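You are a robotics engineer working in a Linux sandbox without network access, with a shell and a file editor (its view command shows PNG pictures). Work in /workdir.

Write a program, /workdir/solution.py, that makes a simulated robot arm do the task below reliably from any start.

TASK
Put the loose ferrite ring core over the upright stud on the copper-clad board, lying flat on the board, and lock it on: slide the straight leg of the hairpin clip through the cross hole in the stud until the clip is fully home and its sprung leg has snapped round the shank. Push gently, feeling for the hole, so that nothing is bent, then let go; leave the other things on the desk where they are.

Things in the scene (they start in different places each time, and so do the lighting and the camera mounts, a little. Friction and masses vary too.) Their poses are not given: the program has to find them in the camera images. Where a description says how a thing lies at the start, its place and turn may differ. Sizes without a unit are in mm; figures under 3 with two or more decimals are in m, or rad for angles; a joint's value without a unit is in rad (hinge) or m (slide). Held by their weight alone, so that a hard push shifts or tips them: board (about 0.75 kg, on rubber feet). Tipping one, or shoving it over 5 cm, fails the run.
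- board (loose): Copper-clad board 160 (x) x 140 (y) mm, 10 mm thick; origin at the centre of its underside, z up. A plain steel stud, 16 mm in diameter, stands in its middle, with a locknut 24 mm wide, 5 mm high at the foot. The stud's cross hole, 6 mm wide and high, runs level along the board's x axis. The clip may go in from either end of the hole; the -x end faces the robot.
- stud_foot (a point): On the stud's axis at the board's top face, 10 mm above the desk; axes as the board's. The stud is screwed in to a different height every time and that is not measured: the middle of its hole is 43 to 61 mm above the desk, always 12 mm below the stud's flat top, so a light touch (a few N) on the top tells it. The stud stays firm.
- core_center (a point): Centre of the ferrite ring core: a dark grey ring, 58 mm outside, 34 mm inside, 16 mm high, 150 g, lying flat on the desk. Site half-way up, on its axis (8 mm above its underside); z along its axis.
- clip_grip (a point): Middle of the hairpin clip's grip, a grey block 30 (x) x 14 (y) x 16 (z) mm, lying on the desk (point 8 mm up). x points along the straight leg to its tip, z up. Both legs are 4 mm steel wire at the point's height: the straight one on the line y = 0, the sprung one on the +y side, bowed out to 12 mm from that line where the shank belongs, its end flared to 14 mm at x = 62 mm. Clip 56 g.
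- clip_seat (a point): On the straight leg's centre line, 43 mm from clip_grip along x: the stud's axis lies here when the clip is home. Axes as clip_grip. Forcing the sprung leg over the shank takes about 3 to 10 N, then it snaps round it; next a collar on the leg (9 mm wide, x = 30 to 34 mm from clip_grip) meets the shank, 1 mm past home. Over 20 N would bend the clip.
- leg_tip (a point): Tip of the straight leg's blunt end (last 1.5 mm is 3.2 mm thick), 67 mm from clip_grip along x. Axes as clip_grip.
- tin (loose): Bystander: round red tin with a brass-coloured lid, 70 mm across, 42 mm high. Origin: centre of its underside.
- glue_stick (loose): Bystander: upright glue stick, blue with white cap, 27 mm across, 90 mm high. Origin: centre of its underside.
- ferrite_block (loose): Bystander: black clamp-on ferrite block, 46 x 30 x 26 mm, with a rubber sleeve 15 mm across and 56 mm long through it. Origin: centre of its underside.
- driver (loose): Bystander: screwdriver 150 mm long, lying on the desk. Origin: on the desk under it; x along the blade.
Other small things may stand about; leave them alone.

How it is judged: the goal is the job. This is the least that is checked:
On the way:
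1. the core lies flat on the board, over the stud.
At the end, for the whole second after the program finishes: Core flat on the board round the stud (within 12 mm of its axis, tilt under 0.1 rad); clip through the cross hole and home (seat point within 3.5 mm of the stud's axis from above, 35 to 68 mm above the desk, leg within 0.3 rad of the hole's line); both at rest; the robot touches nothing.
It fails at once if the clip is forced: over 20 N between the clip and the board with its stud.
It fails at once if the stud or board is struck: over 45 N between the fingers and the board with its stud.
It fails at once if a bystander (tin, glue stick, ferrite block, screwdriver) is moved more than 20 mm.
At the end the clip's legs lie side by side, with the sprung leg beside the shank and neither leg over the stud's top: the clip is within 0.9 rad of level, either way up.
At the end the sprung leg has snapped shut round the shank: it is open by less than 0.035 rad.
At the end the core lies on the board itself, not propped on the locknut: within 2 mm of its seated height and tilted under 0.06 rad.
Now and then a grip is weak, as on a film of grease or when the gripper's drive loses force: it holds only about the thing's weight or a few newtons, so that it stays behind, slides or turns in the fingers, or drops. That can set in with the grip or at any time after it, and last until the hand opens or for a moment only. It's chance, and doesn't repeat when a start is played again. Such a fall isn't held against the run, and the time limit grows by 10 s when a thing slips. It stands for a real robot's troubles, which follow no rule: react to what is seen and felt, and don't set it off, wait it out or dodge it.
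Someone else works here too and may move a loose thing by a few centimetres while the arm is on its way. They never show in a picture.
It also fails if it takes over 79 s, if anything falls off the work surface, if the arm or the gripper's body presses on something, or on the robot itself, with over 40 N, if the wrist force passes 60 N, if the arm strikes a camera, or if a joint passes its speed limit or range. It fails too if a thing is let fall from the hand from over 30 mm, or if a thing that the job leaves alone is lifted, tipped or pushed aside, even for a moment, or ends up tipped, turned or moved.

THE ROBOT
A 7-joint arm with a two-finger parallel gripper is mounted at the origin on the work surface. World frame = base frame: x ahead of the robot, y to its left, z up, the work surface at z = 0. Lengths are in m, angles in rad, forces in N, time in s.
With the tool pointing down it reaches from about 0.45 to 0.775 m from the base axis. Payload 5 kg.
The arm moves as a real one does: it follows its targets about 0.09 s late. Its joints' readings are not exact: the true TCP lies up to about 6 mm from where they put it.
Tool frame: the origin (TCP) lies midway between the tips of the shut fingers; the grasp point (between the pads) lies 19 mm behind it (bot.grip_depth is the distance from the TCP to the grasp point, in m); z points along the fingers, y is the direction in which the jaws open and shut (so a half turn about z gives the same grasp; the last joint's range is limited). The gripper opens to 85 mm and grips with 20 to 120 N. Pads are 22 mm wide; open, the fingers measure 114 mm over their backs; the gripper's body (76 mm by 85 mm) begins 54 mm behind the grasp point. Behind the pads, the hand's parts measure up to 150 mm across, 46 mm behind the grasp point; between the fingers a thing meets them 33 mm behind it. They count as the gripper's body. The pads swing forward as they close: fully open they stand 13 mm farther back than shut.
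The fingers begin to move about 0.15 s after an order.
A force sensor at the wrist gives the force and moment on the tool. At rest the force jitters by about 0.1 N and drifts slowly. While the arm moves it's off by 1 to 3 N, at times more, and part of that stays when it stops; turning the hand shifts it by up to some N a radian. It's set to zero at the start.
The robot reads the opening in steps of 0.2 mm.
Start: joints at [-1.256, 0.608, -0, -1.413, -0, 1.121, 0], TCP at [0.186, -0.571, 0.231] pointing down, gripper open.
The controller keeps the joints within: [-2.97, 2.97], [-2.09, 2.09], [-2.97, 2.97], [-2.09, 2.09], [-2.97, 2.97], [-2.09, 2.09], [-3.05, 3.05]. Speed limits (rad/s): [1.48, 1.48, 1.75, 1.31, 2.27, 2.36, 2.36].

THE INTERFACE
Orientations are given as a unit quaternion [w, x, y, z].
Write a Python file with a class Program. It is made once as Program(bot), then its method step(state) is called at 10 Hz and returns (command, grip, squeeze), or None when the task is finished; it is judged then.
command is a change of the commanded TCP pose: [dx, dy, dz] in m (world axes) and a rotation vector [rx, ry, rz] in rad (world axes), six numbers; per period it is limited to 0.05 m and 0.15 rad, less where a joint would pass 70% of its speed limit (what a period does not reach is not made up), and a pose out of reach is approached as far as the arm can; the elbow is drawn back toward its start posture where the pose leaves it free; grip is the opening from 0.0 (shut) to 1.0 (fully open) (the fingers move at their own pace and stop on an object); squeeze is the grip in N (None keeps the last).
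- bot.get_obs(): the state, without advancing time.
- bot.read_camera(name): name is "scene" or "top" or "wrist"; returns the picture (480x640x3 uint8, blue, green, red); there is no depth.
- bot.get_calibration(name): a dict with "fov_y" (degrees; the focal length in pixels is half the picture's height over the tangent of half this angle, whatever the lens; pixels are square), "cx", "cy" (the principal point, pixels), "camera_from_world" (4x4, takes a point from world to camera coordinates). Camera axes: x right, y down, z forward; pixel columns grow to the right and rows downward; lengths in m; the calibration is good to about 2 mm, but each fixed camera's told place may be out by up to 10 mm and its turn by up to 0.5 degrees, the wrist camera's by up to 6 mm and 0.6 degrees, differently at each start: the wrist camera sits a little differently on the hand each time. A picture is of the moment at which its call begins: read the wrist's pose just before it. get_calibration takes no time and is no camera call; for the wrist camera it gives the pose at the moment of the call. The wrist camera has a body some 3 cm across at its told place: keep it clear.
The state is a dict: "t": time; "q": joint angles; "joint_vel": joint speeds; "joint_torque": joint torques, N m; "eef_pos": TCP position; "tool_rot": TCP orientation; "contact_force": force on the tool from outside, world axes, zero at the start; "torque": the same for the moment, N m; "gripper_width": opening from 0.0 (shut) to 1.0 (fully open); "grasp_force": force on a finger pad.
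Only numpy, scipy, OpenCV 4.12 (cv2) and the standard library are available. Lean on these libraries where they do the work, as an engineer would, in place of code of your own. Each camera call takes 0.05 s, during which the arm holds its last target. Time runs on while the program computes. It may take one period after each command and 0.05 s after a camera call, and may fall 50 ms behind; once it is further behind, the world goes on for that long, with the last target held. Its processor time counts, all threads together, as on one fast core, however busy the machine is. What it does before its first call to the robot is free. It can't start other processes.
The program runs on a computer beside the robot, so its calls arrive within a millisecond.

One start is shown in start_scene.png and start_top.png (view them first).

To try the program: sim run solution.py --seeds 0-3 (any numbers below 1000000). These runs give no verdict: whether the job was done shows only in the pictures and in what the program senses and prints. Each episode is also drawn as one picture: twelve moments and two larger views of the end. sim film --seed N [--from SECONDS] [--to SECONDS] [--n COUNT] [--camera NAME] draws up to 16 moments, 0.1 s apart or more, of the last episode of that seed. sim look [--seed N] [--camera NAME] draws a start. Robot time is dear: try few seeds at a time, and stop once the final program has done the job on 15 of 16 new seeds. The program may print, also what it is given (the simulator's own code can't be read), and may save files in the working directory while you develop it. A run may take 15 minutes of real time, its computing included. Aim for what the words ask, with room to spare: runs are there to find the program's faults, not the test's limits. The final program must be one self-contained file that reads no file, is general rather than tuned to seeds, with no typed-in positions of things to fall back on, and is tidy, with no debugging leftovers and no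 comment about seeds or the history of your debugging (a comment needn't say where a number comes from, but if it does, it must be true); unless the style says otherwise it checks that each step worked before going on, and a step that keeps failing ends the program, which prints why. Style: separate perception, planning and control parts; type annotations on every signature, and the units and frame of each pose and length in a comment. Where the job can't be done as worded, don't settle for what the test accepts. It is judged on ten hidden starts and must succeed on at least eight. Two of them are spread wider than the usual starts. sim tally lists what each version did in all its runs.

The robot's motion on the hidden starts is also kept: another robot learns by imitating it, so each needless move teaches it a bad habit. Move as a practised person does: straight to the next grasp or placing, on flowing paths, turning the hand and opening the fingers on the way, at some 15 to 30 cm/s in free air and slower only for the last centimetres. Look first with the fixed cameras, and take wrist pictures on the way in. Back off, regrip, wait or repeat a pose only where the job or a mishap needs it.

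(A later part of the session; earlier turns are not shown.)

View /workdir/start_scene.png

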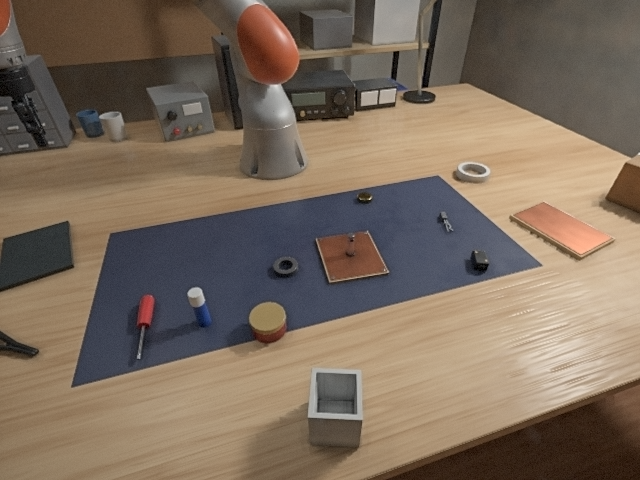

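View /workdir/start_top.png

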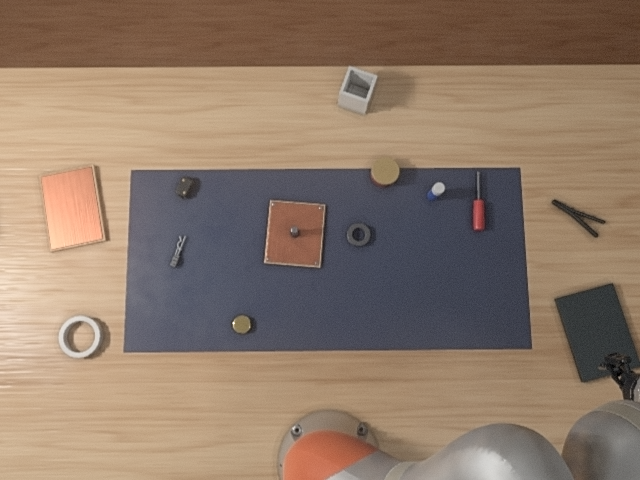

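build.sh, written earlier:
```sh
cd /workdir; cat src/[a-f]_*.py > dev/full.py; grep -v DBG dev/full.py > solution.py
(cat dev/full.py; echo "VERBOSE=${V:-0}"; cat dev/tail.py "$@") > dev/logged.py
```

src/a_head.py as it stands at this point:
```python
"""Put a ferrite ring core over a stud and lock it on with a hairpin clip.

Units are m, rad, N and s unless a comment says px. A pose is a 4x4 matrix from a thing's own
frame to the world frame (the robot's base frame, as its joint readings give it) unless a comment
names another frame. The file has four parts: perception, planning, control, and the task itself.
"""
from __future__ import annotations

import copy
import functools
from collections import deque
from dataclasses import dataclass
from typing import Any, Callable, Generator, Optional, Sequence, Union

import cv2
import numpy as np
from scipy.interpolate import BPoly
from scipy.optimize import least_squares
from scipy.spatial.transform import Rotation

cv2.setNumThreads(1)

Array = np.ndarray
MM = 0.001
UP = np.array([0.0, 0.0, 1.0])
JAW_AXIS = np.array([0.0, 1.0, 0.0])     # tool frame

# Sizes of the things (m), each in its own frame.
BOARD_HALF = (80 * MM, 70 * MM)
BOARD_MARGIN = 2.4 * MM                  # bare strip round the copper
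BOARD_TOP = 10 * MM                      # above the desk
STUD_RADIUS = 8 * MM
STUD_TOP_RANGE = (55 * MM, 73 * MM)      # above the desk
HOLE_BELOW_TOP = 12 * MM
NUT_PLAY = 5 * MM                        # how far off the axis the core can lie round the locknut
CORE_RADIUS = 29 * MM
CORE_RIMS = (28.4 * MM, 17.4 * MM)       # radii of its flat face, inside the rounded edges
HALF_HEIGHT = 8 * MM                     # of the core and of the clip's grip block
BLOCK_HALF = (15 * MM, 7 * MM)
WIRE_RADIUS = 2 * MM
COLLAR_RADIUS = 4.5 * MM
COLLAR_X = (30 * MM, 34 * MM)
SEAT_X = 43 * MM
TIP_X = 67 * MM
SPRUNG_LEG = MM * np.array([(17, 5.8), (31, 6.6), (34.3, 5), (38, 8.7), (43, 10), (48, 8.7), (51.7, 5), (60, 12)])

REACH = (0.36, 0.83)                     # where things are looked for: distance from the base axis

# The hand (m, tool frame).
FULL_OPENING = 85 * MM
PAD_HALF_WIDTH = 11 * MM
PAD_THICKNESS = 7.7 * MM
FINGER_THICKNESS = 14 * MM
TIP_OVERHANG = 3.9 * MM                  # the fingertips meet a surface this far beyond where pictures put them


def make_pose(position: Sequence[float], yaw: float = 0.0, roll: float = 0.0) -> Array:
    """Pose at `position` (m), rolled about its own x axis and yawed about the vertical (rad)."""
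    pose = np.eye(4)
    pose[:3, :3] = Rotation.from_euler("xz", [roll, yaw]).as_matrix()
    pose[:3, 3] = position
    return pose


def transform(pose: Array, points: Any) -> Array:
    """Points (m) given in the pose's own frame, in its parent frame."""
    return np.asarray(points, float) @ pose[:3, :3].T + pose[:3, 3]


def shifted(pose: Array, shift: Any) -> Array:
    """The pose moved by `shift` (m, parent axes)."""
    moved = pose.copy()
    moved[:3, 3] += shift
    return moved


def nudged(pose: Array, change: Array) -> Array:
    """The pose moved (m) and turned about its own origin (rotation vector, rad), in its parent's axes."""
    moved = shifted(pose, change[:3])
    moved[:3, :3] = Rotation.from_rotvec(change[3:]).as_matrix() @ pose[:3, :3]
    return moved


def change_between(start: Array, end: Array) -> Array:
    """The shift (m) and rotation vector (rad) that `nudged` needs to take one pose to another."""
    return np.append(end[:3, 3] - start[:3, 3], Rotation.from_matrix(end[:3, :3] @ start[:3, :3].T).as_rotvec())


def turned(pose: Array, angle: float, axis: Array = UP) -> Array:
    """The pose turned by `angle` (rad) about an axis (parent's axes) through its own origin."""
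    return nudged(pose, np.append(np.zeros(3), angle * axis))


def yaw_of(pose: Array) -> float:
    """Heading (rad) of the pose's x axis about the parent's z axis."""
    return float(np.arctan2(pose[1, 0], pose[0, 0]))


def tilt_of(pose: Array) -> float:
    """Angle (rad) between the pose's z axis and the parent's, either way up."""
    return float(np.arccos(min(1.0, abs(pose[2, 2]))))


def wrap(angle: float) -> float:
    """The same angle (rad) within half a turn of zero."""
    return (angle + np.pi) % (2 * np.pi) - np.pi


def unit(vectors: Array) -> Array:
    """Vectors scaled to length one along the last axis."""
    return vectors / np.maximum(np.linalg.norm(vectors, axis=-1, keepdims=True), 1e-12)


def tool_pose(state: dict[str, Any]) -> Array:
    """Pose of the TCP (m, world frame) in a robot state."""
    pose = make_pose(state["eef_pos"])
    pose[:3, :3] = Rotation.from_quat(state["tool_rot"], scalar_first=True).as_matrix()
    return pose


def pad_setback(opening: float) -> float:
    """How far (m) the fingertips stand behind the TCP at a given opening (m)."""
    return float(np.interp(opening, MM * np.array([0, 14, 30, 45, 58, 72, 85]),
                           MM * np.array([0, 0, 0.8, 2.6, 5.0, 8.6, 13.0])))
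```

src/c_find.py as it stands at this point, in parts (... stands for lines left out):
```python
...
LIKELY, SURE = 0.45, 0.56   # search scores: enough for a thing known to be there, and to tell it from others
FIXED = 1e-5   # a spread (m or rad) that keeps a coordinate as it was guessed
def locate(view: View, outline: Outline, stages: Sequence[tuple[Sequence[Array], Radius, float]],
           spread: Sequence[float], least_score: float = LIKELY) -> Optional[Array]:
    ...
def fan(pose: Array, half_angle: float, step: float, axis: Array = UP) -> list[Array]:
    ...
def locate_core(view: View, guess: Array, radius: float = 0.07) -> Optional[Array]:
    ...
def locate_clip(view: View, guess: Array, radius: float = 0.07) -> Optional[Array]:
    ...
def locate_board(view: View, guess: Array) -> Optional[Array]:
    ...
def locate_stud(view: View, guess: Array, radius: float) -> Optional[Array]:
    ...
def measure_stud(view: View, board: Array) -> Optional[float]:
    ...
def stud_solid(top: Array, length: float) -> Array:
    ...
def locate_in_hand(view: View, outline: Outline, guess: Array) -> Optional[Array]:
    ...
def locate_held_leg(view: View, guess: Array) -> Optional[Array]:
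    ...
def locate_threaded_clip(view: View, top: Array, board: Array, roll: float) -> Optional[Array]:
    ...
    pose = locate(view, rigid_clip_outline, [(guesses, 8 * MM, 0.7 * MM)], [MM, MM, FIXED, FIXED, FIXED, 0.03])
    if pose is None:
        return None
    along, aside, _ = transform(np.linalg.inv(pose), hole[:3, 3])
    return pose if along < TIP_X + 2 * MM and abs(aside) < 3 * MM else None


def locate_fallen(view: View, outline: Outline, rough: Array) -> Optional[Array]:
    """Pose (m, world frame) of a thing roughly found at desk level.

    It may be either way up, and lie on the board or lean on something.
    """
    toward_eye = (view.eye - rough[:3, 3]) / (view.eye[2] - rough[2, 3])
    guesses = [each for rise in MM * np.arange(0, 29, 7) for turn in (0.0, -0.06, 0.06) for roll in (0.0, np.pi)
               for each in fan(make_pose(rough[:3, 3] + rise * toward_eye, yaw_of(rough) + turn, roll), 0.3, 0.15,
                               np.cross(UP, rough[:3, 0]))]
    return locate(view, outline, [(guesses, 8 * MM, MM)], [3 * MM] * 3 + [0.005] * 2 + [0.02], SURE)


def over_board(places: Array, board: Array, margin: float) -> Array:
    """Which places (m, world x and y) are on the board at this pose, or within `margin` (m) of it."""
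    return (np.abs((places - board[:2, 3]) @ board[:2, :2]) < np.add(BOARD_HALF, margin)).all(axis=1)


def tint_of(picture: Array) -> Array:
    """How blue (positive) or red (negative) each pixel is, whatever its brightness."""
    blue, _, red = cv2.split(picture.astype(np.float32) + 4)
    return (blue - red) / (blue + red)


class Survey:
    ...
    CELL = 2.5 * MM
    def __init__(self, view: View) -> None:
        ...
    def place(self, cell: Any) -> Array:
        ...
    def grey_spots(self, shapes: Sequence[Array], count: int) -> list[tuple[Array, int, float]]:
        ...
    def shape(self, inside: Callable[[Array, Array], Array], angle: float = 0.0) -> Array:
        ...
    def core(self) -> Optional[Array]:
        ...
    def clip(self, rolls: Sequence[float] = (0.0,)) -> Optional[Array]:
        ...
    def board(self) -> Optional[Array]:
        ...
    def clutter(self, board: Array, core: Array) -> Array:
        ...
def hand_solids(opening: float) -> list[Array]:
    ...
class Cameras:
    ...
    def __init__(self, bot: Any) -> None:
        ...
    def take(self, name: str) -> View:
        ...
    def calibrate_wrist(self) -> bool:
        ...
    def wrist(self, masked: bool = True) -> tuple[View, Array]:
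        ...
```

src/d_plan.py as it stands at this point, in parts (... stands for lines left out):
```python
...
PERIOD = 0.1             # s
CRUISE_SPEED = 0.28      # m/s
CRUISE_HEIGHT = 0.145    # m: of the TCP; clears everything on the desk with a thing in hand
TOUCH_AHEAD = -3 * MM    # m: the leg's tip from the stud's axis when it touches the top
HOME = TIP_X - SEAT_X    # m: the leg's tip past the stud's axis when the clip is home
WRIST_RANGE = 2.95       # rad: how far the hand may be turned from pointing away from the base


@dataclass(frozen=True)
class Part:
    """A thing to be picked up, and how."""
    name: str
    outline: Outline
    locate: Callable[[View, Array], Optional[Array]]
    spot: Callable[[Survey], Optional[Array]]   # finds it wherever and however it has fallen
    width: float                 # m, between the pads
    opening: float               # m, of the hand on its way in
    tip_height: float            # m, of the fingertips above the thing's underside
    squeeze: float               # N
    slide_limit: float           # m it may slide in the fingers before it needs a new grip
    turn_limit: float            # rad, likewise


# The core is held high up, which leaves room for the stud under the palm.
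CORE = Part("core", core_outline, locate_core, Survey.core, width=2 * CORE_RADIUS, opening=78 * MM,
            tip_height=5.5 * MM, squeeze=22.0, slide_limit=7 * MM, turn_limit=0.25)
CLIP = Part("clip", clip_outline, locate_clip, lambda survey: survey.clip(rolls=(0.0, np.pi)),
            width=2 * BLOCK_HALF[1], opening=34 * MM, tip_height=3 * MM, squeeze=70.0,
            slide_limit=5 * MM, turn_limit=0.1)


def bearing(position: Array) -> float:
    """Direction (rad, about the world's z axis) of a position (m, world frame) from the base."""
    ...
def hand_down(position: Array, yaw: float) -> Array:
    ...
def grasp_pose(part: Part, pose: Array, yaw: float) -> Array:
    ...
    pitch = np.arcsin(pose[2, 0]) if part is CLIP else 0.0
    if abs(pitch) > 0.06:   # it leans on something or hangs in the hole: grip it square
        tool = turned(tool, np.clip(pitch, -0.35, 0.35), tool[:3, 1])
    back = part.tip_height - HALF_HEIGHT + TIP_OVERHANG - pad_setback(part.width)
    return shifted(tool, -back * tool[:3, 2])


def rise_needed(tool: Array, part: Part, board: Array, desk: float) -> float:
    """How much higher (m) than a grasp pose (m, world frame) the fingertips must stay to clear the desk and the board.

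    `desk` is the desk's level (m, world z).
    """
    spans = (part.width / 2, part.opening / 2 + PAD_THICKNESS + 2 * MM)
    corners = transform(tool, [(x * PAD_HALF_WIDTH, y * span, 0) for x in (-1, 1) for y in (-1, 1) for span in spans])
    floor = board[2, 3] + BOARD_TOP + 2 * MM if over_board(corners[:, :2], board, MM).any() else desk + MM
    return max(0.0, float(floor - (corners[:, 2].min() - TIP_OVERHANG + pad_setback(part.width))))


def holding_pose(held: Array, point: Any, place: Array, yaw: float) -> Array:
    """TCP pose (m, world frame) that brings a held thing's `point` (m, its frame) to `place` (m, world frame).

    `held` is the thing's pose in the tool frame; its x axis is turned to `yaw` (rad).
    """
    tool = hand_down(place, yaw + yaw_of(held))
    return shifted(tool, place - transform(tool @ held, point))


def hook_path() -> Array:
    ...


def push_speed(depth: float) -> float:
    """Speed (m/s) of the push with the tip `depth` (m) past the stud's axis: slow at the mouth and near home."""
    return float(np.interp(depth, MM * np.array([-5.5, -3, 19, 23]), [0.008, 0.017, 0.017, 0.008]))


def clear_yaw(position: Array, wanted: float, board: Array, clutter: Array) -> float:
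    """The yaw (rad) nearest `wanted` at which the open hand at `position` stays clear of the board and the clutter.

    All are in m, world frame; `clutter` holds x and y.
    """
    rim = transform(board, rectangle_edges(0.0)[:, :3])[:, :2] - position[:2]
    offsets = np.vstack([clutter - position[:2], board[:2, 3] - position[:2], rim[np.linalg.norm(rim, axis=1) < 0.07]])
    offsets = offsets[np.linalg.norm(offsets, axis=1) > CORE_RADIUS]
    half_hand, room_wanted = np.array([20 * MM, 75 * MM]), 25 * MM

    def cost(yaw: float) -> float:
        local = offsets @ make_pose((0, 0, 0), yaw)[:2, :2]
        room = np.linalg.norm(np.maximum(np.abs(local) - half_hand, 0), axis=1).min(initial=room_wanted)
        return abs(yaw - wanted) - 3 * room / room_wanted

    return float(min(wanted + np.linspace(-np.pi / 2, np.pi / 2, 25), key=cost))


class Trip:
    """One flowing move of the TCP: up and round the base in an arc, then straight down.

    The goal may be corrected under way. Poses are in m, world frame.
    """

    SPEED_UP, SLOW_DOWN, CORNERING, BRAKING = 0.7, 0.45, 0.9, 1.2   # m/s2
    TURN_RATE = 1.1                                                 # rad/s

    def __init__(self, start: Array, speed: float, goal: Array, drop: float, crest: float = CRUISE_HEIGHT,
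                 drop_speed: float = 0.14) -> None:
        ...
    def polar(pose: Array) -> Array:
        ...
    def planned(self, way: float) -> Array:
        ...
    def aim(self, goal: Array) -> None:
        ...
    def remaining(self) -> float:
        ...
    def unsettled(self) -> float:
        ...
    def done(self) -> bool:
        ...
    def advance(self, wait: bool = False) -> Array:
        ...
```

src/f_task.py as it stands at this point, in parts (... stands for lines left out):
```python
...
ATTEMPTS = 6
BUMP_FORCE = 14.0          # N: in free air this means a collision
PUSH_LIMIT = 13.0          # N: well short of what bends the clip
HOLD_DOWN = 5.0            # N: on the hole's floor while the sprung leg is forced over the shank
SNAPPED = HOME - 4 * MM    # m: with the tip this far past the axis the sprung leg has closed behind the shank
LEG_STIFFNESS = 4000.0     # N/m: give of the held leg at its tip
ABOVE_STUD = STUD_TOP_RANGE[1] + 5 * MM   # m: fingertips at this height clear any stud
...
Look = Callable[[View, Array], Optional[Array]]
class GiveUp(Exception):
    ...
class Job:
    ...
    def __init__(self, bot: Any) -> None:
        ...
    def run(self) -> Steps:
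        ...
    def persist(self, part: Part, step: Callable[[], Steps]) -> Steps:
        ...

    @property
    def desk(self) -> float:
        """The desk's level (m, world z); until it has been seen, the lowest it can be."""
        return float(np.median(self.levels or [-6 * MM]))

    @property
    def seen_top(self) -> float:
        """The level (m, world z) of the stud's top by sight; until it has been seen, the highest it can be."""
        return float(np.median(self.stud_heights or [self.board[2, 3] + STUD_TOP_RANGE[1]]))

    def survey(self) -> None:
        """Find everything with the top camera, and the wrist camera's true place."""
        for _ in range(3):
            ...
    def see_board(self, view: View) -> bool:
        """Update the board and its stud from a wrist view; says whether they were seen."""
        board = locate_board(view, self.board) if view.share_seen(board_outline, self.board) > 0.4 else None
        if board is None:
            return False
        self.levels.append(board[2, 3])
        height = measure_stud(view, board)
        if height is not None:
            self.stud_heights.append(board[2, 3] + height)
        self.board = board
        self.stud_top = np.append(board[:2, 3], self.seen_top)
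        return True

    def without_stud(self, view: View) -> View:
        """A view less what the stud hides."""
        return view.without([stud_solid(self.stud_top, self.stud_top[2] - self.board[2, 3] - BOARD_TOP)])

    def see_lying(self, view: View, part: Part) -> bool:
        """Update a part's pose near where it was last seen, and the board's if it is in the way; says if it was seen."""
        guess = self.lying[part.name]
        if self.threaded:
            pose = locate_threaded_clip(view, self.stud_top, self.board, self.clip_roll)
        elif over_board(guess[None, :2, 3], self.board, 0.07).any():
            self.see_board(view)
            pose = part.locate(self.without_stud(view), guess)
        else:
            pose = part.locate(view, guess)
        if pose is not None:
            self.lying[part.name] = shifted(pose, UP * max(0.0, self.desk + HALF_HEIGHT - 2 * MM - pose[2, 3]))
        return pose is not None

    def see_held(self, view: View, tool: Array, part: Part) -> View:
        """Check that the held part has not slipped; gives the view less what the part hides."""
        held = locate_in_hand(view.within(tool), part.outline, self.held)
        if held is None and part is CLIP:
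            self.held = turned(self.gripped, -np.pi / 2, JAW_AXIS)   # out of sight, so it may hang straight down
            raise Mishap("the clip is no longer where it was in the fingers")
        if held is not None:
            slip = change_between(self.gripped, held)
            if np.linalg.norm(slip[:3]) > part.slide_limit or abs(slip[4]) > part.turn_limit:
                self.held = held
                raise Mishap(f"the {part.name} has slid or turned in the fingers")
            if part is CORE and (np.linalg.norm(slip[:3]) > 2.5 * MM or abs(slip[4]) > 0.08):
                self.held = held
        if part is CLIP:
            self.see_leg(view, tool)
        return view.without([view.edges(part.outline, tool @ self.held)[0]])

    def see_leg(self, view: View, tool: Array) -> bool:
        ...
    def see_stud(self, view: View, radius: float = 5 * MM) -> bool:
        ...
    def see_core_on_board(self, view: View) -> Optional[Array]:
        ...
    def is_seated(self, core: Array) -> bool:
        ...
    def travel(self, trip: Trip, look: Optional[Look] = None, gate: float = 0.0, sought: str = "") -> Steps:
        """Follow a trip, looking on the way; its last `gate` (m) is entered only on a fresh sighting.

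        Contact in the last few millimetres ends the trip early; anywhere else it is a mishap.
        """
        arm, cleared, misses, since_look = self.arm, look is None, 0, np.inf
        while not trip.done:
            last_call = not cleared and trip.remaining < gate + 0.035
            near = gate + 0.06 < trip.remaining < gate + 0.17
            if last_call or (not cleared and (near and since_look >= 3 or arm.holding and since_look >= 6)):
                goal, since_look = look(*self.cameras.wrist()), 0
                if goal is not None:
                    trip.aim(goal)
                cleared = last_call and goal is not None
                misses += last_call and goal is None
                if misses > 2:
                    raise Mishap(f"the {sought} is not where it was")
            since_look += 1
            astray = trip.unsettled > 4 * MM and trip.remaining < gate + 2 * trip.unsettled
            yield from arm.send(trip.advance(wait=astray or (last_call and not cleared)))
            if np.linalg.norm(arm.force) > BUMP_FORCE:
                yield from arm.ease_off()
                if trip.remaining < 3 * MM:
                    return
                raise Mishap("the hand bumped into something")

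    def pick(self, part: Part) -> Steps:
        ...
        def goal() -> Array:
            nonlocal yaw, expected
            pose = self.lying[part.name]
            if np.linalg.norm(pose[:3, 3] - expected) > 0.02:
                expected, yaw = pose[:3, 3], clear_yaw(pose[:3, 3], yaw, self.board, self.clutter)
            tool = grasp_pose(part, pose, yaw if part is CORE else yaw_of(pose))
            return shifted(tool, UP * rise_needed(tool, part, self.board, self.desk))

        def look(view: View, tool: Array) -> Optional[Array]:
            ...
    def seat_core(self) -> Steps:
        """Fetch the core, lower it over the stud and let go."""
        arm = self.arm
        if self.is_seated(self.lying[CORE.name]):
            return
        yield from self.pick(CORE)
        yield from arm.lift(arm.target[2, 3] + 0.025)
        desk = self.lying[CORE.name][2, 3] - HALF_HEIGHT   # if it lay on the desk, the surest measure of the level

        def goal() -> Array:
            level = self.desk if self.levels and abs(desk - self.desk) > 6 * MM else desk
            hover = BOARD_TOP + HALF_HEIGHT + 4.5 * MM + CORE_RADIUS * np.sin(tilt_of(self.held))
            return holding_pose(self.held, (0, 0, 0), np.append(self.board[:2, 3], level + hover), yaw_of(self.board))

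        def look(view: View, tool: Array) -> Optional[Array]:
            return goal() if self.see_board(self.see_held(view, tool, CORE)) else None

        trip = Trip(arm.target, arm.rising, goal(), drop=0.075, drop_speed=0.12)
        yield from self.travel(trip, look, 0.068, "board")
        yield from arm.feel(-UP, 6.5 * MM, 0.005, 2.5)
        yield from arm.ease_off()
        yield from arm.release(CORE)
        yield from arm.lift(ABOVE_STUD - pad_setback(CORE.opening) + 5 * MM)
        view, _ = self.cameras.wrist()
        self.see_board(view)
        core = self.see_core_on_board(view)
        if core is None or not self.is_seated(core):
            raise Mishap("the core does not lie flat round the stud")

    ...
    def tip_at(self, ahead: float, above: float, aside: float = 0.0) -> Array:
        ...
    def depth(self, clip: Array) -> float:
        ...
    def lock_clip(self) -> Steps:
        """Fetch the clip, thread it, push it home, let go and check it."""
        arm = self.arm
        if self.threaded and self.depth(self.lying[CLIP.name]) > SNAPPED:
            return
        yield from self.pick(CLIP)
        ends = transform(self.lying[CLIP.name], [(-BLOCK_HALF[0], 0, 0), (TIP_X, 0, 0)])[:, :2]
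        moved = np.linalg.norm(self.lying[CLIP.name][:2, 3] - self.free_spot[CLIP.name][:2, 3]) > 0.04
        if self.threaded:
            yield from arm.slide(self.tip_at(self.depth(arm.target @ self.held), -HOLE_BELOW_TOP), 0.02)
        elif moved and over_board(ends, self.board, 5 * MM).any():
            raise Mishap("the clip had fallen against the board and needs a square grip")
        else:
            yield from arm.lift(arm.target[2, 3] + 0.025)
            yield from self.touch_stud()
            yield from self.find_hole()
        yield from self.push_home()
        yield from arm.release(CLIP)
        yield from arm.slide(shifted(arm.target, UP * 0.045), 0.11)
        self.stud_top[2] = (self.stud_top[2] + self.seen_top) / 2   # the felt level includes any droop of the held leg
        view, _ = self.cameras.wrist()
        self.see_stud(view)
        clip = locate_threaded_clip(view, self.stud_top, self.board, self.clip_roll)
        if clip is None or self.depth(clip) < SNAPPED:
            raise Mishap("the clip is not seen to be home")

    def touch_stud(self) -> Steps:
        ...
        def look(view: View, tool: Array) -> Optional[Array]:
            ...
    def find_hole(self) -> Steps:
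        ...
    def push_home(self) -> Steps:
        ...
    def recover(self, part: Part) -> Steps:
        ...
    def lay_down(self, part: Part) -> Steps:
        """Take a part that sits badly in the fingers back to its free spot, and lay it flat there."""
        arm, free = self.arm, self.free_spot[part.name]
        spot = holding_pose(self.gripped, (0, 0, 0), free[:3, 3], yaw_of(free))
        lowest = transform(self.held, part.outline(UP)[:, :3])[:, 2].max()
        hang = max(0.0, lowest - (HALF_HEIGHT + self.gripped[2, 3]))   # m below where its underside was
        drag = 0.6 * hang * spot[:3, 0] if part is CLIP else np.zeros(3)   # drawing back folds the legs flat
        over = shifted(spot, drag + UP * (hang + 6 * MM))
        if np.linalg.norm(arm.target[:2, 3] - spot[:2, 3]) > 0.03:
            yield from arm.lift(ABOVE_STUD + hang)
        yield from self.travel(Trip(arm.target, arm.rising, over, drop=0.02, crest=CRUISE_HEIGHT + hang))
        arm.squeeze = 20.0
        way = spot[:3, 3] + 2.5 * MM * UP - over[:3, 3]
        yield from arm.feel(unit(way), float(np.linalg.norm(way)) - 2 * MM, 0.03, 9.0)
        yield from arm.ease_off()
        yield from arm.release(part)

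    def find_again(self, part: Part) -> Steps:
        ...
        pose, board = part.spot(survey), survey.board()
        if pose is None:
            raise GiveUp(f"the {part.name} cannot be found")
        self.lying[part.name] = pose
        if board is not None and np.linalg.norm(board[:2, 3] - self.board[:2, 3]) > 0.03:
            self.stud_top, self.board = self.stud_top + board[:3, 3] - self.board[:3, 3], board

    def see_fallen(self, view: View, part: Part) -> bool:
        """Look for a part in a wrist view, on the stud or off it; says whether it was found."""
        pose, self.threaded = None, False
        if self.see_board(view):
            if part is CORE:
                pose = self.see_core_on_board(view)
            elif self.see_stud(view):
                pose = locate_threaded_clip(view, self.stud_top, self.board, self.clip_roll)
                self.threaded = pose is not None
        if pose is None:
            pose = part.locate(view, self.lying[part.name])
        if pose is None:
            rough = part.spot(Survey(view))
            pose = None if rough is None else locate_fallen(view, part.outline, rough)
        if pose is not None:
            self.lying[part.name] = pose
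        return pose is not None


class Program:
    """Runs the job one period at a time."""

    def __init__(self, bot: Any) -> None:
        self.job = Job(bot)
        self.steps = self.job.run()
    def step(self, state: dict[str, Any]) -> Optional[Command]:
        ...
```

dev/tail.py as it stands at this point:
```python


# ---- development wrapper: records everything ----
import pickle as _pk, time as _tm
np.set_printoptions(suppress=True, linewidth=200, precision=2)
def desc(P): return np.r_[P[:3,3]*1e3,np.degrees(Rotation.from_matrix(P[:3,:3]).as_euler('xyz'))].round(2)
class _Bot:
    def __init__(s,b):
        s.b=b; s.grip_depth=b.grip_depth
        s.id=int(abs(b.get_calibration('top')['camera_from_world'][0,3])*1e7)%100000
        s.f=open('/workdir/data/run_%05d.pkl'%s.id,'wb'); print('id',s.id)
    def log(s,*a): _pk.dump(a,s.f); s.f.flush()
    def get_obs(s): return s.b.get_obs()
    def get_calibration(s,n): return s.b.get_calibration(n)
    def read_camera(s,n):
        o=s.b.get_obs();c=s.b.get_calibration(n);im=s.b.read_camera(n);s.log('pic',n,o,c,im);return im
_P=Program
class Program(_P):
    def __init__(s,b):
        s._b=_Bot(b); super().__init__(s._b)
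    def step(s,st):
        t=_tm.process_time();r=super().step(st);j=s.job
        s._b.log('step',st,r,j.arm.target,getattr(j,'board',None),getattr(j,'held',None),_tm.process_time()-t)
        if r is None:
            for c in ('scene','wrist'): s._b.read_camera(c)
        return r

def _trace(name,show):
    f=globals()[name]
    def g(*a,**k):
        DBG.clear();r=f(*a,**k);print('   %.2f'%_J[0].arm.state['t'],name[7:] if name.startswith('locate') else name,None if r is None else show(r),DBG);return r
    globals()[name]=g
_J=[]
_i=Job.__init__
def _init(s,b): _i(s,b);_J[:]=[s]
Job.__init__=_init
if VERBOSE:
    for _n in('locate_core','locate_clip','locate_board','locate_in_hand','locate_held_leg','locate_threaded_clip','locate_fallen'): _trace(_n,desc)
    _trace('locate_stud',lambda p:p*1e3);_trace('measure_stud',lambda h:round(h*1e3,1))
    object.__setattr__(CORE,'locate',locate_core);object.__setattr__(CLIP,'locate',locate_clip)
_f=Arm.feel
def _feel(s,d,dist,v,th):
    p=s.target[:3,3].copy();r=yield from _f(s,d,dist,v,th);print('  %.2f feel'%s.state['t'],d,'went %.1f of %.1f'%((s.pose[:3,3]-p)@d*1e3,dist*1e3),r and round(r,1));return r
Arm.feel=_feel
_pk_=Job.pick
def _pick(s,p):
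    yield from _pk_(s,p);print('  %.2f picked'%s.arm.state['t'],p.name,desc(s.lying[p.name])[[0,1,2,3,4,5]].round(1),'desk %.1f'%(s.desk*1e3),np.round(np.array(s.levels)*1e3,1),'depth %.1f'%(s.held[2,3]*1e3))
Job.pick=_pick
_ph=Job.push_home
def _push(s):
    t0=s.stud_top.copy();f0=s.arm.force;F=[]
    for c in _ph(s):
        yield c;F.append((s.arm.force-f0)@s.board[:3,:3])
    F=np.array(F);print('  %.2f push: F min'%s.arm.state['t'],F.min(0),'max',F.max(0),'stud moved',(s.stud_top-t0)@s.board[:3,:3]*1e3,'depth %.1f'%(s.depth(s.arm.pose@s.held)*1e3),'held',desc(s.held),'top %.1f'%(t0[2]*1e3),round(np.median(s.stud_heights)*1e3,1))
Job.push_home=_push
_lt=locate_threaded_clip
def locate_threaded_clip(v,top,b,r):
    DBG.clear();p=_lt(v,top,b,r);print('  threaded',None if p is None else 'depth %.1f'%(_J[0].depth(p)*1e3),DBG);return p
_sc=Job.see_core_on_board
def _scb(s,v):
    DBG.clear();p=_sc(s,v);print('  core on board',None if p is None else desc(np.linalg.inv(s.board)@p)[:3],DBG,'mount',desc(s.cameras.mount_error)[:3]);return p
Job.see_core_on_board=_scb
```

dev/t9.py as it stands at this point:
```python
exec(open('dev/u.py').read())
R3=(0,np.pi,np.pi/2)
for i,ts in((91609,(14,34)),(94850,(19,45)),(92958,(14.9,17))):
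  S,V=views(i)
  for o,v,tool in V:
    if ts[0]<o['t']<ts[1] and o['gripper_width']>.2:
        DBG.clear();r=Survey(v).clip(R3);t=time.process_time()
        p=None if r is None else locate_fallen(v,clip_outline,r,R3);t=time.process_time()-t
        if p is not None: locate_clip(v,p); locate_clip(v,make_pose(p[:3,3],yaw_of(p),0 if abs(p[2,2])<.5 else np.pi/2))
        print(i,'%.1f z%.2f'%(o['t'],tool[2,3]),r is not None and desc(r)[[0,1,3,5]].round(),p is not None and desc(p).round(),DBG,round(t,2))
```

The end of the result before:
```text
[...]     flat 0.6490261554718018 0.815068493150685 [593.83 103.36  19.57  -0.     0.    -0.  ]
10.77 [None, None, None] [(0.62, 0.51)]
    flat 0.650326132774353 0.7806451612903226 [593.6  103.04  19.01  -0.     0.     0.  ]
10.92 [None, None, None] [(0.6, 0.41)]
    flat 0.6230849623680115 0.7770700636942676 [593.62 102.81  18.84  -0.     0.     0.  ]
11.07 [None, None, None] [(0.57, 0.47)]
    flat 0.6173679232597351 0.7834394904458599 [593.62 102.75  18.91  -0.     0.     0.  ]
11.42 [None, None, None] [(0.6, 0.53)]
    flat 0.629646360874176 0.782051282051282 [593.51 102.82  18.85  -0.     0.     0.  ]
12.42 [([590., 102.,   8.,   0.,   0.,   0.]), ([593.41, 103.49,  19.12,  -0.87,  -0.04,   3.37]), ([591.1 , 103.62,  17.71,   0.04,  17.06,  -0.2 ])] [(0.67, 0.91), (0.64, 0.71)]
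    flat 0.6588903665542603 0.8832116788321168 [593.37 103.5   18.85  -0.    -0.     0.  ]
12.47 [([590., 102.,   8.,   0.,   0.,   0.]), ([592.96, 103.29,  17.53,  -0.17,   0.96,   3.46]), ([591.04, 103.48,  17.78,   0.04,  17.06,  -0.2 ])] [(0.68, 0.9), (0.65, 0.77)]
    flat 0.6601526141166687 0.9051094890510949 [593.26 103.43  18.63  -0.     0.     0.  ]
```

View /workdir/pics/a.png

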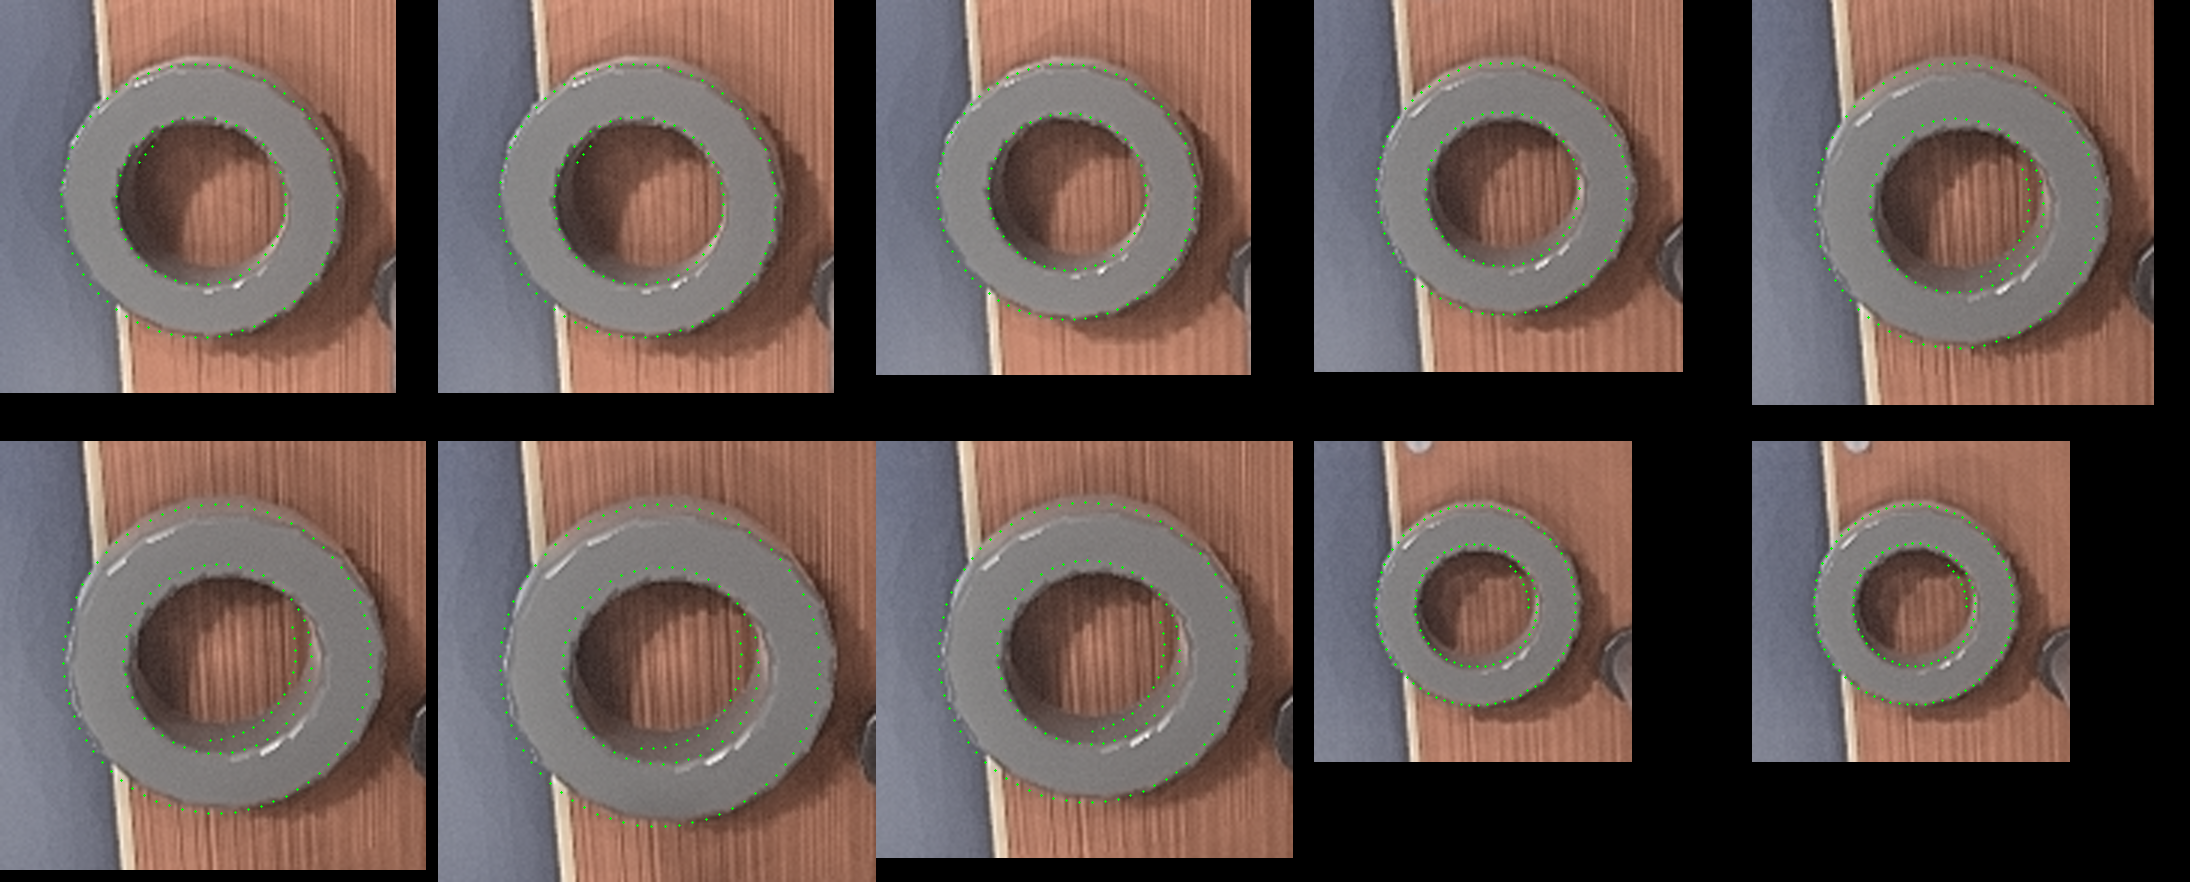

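```bash
cd /workdir && python3 - <<'E'
exec(open('dev/ed.py').read())
sub('src/a_head.py',('import least_squares','import least_squares, linprog'))
s=open('src/c_find.py').read()
a=s.index('def locate_fallen');b=s.index('def over_board')
s=s[:a]+s[b:]
open('src/c_find.py','w').write(s)
sub('src/c_find.py',('''def tint_of(''','''def floor_at(places: Array, board: Array, core_on: bool, margin: float = 0.0) -> Array:
    """Level (m, world z) at each place (m, world x and y) of the desk, the board, or the core if it is on."""
    on_core = core_on & (np.linalg.norm(places - board[:2, 3], axis=1) < CORE_RADIUS + margin)
    return board[2, 3] + BOARD_TOP * over_board(places, board, margin) + 2 * HALF_HEIGHT * on_core


def at_rest(pose: Array, underside: Array, board: Array, core_on: bool) -> Array:
    """How a thing must lie (m, world frame) at the place and heading of `pose`: flat, or leaning on an edge.

    `underside` holds points (m, the thing's frame) on which it can rest, the first under its centre of mass.
    """
    flat = make_pose((*pose[:2, 3], 0.0), yaw_of(pose), 0.0 if pose[2, 2] > 0 else np.pi)
    places = transform(flat, underside)[:, :2]
    plane = np.c_[places - flat[:2, 3], np.ones(len(places))]
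    slope_x, slope_y, height = linprog(plane[0], -plane, underside[:, 2] - floor_at(places, board, core_on),
                                       bounds=[(-0.6, 0.6), (-0.6, 0.6), (None, None)]).x
    return nudged(flat, np.array([0.0, 0.0, height, slope_y, -slope_x, 0.0]))


def tint_of('''))
sub('src/b_vision.py',('''@dataclass
class Sighting''','''def core_underside() -> Array:
    """Points (m, core_center frame) on which the core can rest, after the one under its centre of mass."""
    rings = [circle_edge(radius, -HALF_HEIGHT, 36)[:, :3] for radius in np.linspace(*CORE_RIMS, 3)]
    return np.vstack([-HALF_HEIGHT * UP, *rings])


def clip_underside() -> Array:
    """Points (m, clip_grip frame) on which the clip can rest, after the one under its centre of mass."""
    axes, radii = clip_wires(sprung=True)
    block = [(x, y, -HALF_HEIGHT) for x in np.linspace(-1, 1, 11) * BLOCK_HALF[0] for y in (-BLOCK_HALF[1], BLOCK_HALF[1])]
    return np.vstack([(7 * MM, 0, -HALF_HEIGHT), block, axes[:, :3] - np.outer(radii, UP)])


@dataclass
class Sighting'''))
s=open('src/d_plan.py').read()
a=s.index('def rise_needed');b=s.index('def holding_pose')
s=s[:a]+'''def clear_of_floor(tool: Array, part: Part, board: Array) -> Array:
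    """A grasp pose (m, world frame), raised if a fingertip would come down on the desk, the board or the core."""
    spans = (part.width / 2, part.opening / 2 + PAD_THICKNESS + 2 * MM)
    tip = TIP_OVERHANG - pad_setback(part.width)
    corners = transform(tool, [(x * PAD_HALF_WIDTH, y * span, tip) for x in (-1, 0, 1) for y in (-1, 1) for span in spans])
    room = corners[:, 2] - floor_at(corners[:, :2], board, part is CLIP, margin=2 * MM)
    return shifted(tool, UP * max(0.0, 1.5 * MM - room.min()))


'''+s[b:]
a=s.index('def clear_yaw');b=s.index('class Trip')
s=s[:a]+'''def clear_yaw(position: Array, wanted: float, board: Array, clutter: Array) -> float:
    """The yaw (rad) nearest `wanted` at which the open hand at `position` is clear of clutter, stud and board.

    All are in m, world frame; `clutter` holds x and y.
    """
    tall = np.vstack([clutter, board[:2, 3]])
    rim = transform(board, rectangle_edges(0.0)[:, :3])[:, :2]
    on_board = bool(over_board(position[None, :2], board, 0.0)[0])

    def room(obstacles: Array, yaw: float, half_size: tuple[float, float], enough: float) -> float:
        """Gap between obstacles and a rectangle round the TCP, as a share of `enough` (all m)."""
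        local = (obstacles - position[:2]) @ make_pose((0, 0, 0), yaw)[:2, :2]
        return np.linalg.norm(np.maximum(np.abs(local) - half_size, 0), axis=1).min(initial=enough) / enough

    def cost(yaw: float) -> float:
        """The turn (rad) from what is wanted, less the worth of the room gained."""
        return (abs(yaw - wanted) - 3.0 * room(tall, yaw, (20 * MM, 75 * MM), 25 * MM)
                - (0.0 if on_board else 1.6 * room(rim, yaw, (PAD_HALF_WIDTH, 50 * MM), 15 * MM)))

    return float(min(wanted + np.linspace(-np.pi / 2, np.pi / 2, 25), key=cost))


'''+s[b:]
open('src/d_plan.py','w').write(s)
sub('src/d_plan.py',
('''    outline: Outline
    locate''','''    outline: Outline
    underside: Array             # m, its own frame: the points it can rest on
    locate'''),
('''CORE = Part("core", core_outline, locate_core, Survey.core, width=2 * CORE_RADIUS, opening=78 * MM,
            tip_height=5.5 * MM, squeeze=22.0, slide_limit=7 * MM, turn_limit=0.25)
CLIP = Part("clip", clip_outline, locate_clip, lambda''','''CORE = Part("core", core_outline, core_underside(), locate_core, Survey.core,
            width=2 * CORE_RADIUS, opening=78 * MM, tip_height=5.5 * MM, squeeze=22.0,
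            slide_limit=7 * MM, turn_limit=0.25)
CLIP = Part("clip", clip_outline, clip_underside(), locate_clip, lambda'''))
s=open('src/f_task.py').read()
a=s.index('    @property\n    def desk');b=s.index('    @property\n    def seen_top')
s=s[:a]+s[b:]
a=s.index('    def see_lying');b=s.index('    def see_held')
s=s[:a]+'''    def see_lying(self, view: View, part: Part) -> bool:
        """Update a part's pose near where it was last seen, and the board's if that is near; says if it was seen."""
        guess = self.lying[part.name]
        if self.threaded:
            pose = locate_threaded_clip(view, self.stud_top, self.board, self.clip_roll)
        else:
            if over_board(guess[None, :2, 3], self.board, 0.07)[0] and self.see_board(view):
                view = self.without_stud(view)
            pose = part.locate(view, at_rest(guess, part.underside, self.board, core_on=part is CLIP))
        if pose is not None:
            self.lying[part.name] = pose
        return pose is not None

'''+s[b:]
a=s.index('    def see_fallen');b=s.index('class Program')
s=s[:a]+'''    def see_fallen(self, view: View, part: Part) -> bool:
        """Look for a part in a wrist view: on the stud, where it last lay, then anywhere; says if it was found."""
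        pose = None
        if self.see_board(view):
            if part is CORE:
                pose = self.see_core_on_board(view)
            elif self.see_stud(view):
                pose = locate_threaded_clip(view, self.stud_top, self.board, self.clip_roll)
        self.threaded = part is CLIP and pose is not None
        if pose is not None:
            self.lying[part.name] = pose
        if pose is not None or self.see_lying(view, part):
            return True
        rough = part.spot(Survey(view))
        if rough is not None:
            self.lying[part.name] = rough
        return rough is not None and self.see_lying(view, part)


'''+s[b:]
open('src/f_task.py','w').write(s)
sub('src/f_task.py',
('''        self.board = board
        self.stud_top = np.append(board[:2, 3], self.seen_top)''','''        self.board = shifted(board, UP * (np.median(self.levels) - board[2, 3]))
        self.stud_top = np.append(board[:2, 3], self.seen_top)'''),
('''            tool = grasp_pose(part, pose, yaw if part is CORE else yaw_of(pose))
            return shifted(tool, UP * rise_needed(tool, part, self.board, self.desk))
''','''            return clear_of_floor(grasp_pose(part, pose, yaw if part is CORE else yaw_of(pose)), part, self.board)
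'''),
('level = self.desk if self.levels and abs(desk - self.desk) > 6 * MM else desk','level = self.board[2, 3] if abs(desk - self.board[2, 3]) > 5 * MM else desk'),
('''        ends = transform(self.lying[CLIP.name], [(-BLOCK_HALF[0], 0, 0), (TIP_X, 0, 0)])[:, :2]
        moved = np.linalg.norm(self.lying[CLIP.name][:2, 3] - self.free_spot[CLIP.name][:2, 3]) > 0.04
''','''        moved = np.linalg.norm(self.lying[CLIP.name][:2, 3] - self.free_spot[CLIP.name][:2, 3]) > 0.04
'''),
('''        elif moved and over_board(ends, self.board, 5 * MM).any():
            raise Mishap("the clip had fallen against the board and needs a square grip")''',
'''        elif moved and self.gripped[2, 3] > 3 * MM:
            raise Mishap("the clip lay where only its top could be gripped")'''),
('''        yield from arm.ease_off()
        yield from arm.release(part)

    def find_again''','''        yield from arm.ease_off()
        yield from arm.release(part)
        self.lying[part.name] = spot @ self.gripped

    def find_again'''),
('''        arm, free = self.arm, self.free_spot[part.name]
        spot = holding_pose(self.gripped, (0, 0, 0), free[:3, 3], yaw_of(free))
''','''        arm, free = self.arm, self.free_spot[part.name]
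        spot = holding_pose(self.gripped, (0, 0, 0), free[:3, 3], yaw_of(free))
'''))
sub('dev/tail.py',(",'locate_fallen'",""),("s.desk*1e3","s.board[2,3]*1e3"))
E
V=0 sh dev/build.sh
cat > dev/t13.py <<'E'
exec(open('dev/u.py').read())
exec(''.join(open(f).read() for f in sorted(glob.glob('/workdir/src/[d-f]*.py'))))
for i,part,ts in ((97646,CORE,(9.5,12.5)),(93205,CORE,(7,14)),(97557,CLIP,(16.2,18.1)),(92958,CLIP,(14.9,17)),(91609,CLIP,(14,24)),(94850,CLIP,(19,30)),(91505,CLIP,(24.2,31))):
  S,V=views(i);j=Job(types.SimpleNamespace(get_obs=lambda:S[0][0]));j.lying={part.name:make_pose((.3,-.5,.008))};found=False
  j.board=[s for s in S if s[0]['t']>ts[0]][0][3];j.stud_top=j.board[:3,3]+.07*UP
  for o,v,tool in V:
    if ts[0]<o['t']<ts[1] and o['gripper_width']*.085>part.width+.006:
        DBG.clear();t=time.process_time()
        found=j.see_lying(v,part) if found else j.see_fallen(v,part);p=j.lying[part.name]
        print(i,'%.1f z%.2f'%(o['t'],tool[2,3]),found and desc(p).round(1),'rest z %.1f'%(at_rest(p,part.underside,j.board,part is CLIP)[2,3]*1e3),DBG[-1:],round(time.process_time()-t,2))
  if found and part is CORE: print('yaw',np.degrees(clear_yaw(p[:3,3],yaw_of(j.board),j.board,np.zeros((0,2)))-yaw_of(j.board)))
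E
python3 dev/t13.py | sed 's/np.float64//g;s/array//g'
```

```text
97646 9.6 z0.12 [593.7 103.8  18.   -0.    0.   -0. ] rest z 18.2 [(0.66, 0.75)] 0.16
97646 9.8 z0.12 [593.9 103.6  18.6  -0.    0.   -0. ] rest z 18.2 [(0.68, 0.71)] 0.05
97646 10.2 z0.13 [593.7 103.7  18.5  -0.    0.   -0. ] rest z 18.2 [(0.68, 0.76)] 0.05
97646 10.5 z0.13 [593.9 103.4  19.8  -0.    0.   -0. ] rest z 18.2 [(0.65, 0.86)] 0.05
97646 10.8 z0.10 [593.6 103.   19.1  -0.    0.   -0. ] rest z 18.1 [(0.63, 0.79)] 0.06
97646 10.9 z0.08 [593.6 102.8  18.8  -0.    0.   -0. ] rest z 18.2 [(0.63, 0.78)] 0.06
97646 11.1 z0.07 [593.6 102.8  19.   -0.    0.   -0. ] rest z 18.2 [(0.63, 0.76)] 0.06
97646 11.4 z0.09 [593.6 102.8  19.   -0.    0.    0. ] rest z 18.2 [(0.64, 0.78)] 0.05
97646 12.4 z0.20 [593.5 103.5  19.2  -0.   -0.    0. ] rest z 18.1 [(0.67, 0.91)] 0.05
97646 12.5 z0.20 [593.3 103.5  18.7  -0.    0.    0. ] rest z 18.1 [(0.67, 0.9)] 0.05
yaw 37.499999999999986
93205 7.0 z0.09 [597.1  72.7  21.3   0.    0.  -21.5] rest z 20.2 [(0.69, 0.59)] 0.04
93205 7.1 z0.09 [597.1  72.4  21.6  -0.   -0.  -21.5] rest z 19.8 [(0.67, 0.65)] 0.05
93205 7.4 z0.10 [596.9  72.5  21.2  -0.   -0.  -21.5] rest z 19.5 [(0.67, 0.64)] 0.05
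93205 7.8 z0.08 [596.8  73.3  20.1  -0.    0.  -21.5] rest z 19.3 [(0.67, 0.64)] 0.05
93205 7.9 z0.07 [597.2  72.4  21.8  -0.    0.  -21.5] rest z 19.3 [(0.65, 0.71)] 0.05
93205 8.1 z0.06 [596.8  73.3  19.1  -0.   -0.  -21.5] rest z 19.4 [(0.65, 0.66)] 0.05
93205 8.4 z0.09 [597.   72.8  21.5  -0.    0.  -21.5] rest z 19.3 [(0.68, 0.67)] 0.05
93205 8.6 z0.09 [597.1  73.3  20.8  -0.    0.  -21.5] rest z 19.2 [(0.66, 0.65)] 0.05
93205 8.7 z0.09 [597.   72.6  21.6  -0.   -0.  -21.5] rest z 19.1 [(0.67, 0.69)] 0.05
93205 8.9 z0.08 [597.   72.6  21.2  -0.   -0.  -21.5] rest z 19.1 [(0.67, 0.68)] 0.05
93205 9.1 z0.09 [597.   72.7  21.5  -0.   -0.  -21.5] rest z 19.1 [(0.65, 0.66)] 0.05
93205 9.2 z0.09 [596.7  73.5  19.4  -0.    0.  -21.5] rest z 19.1 [(0.66, 0.69)] 0.05
93205 9.3 z0.09 [596.8  73.4  20.6  -0.    0.  -21.5] rest z 19.1 [(0.67, 0.72)] 0.06
93205 9.5 z0.09 [596.6  73.3  19.8  -0.    0.  -21.5] rest z 19.1 [(0.67, 0.66)] 0.06
93205 9.6 z0.09 [596.6  73.3  19.5  -0.    0.  -21.5] rest z 19.1 [(0.68, 0.67)] 0.05
93205 9.8 z0.09 [596.9  73.4  20.6  -0.    0.  -21.5] rest z 19.1 [(0.68, 0.72)] 0.05
93205 9.9 z0.08 [596.7  73.2  20.   -0.    0.  -21.5] rest z 19.1 [(0.66, 0.73)] 0.05
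93205 10.1 z0.08 [596.8  73.4  20.   -0.    0.  -21.5] rest z 19.1 [(0.67, 0.73)] 0.05
93205 10.2 z0.08 [596.7  73.4  19.6  -0.    0.  -21.5] rest z 19.1 [(0.67, 0.71)] 0.05
yaw 0.0
97557 16.4 z0.09 [450.5  72.8  11.9  -0.   -8.   31.2] rest z 9.6 [(0.65, 0.78)] 0.36
97557 17.0 z0.09 [450.6  72.8  12.   -0.   -8.   31.2] rest z 9.6 [(0.72, 0.77)] 0.04
97557 17.3 z0.10 [450.2  72.6  11.8  -0.   -8.   31.3] rest z 9.6 [(0.72, 0.73)] 0.03
97557 17.7 z0.11 [449.9  72.4  10.6  -0.   -8.   31.3] rest z 9.6 [(0.71, 0.68)] 0.04
97557 18.0 z0.07 [450.6  72.7  10.3  -0.   -8.   31.2] rest z 9.5 [(0.72, 0.72)] 0.05
92958 15.2 z0.09 [539.9  44.    9.9  -0.   -4.1  -3.1] rest z 9.7 [(0.72, 0.69)] 0.35
92958 15.7 z0.09 [539.9  44.    9.9  -0.   -4.2  -3.1] rest z 9.7 [(0.74, 0.71)] 0.03
92958 16.1 z0.13 [539.9  43.9   9.8  -0.   -4.3  -3.1] rest z 9.7 [(0.77, 0.81)] 0.03
92958 16.6 z0.07 [540.8  43.6  11.6  -0.   -4.2  -3. ] rest z 9.6 [(0.79, 0.86)] 0.05
91609 19.4 z0.09 [490.9 217.1  11.2 180.    0.   24. ] rest z 8.0 [(0.6, 0.61)] 0.35
91609 20.0 z0.10 False rest z 8.0 [(0.6, 0.58)] 0.1
91609 20.4 z0.11 [489.5 216.3   5.8 180.   -0.   23.8] rest z 8.1 [(0.62, 0.61)] 0.1
91609 20.7 z0.09 [490.  215.7   6.  180.   -0.   24.3] rest z 8.1 [(0.59, 0.61)] 0.06
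91609 20.9 z0.07 False rest z 8.1 [(0.6, 0.59)] 0.11
91609 21.0 z0.06 [490.1 216.    6.4 180.   -0.   24.2] rest z 8.1 [(0.6, 0.63)] 0.11
91609 21.8 z0.09 [490.5 216.5   4.9 180.   -0.   24. ] rest z 8.1 [(0.57, 0.65)] 0.05
91609 22.0 z0.09 [ 494.6  219.4   15.6 -180.    -0.    23.1] rest z 8.1 [(0.58, 0.64)] 0.1
91609 22.2 z0.08 [490.2 216.    5.5 180.   -0.   24.3] rest z 8.1 [(0.59, 0.63)] 0.02
91609 22.3 z0.08 False rest z 8.1 [(0.59, 0.61)] 0.11
94850 24.0 z0.09 False rest z 9.2 [] 0.41
94850 25.4 z0.20 False rest z 9.2 [] 0.39
94850 27.5 z0.14 False rest z 9.2 [] 0.32
94850 27.8 z0.10 False rest z 9.2 [] 0.32
94850 28.1 z0.06 False rest z 9.2 [] 0.31
94850 28.2 z0.04 False rest z 9.2 [] 0.32
94850 28.4 z0.03 False rest z 9.2 [] 0.32
94850 28.9 z0.09 False rest z 9.2 [] 0.32
91505 24.5 z0.09 False rest z 18.8 [(0.92, 0.91)] 0.41
91505 25.8 z0.20 False rest z 8.4 [(0.91, 0.98)] 0.42
91505 30.1 z0.15 False rest z 9.0 [(0.91, 0.97)] 0.57
91505 30.4 z0.12 False rest z 8.4 [(0.91, 0.98)] 0.53
91505 30.7 z0.08 False rest z 8.4 [(0.86, 0.94)] 0.59
91505 30.9 z0.07 False rest z 8.2 [(0.88, 0.9)] 0.55
```

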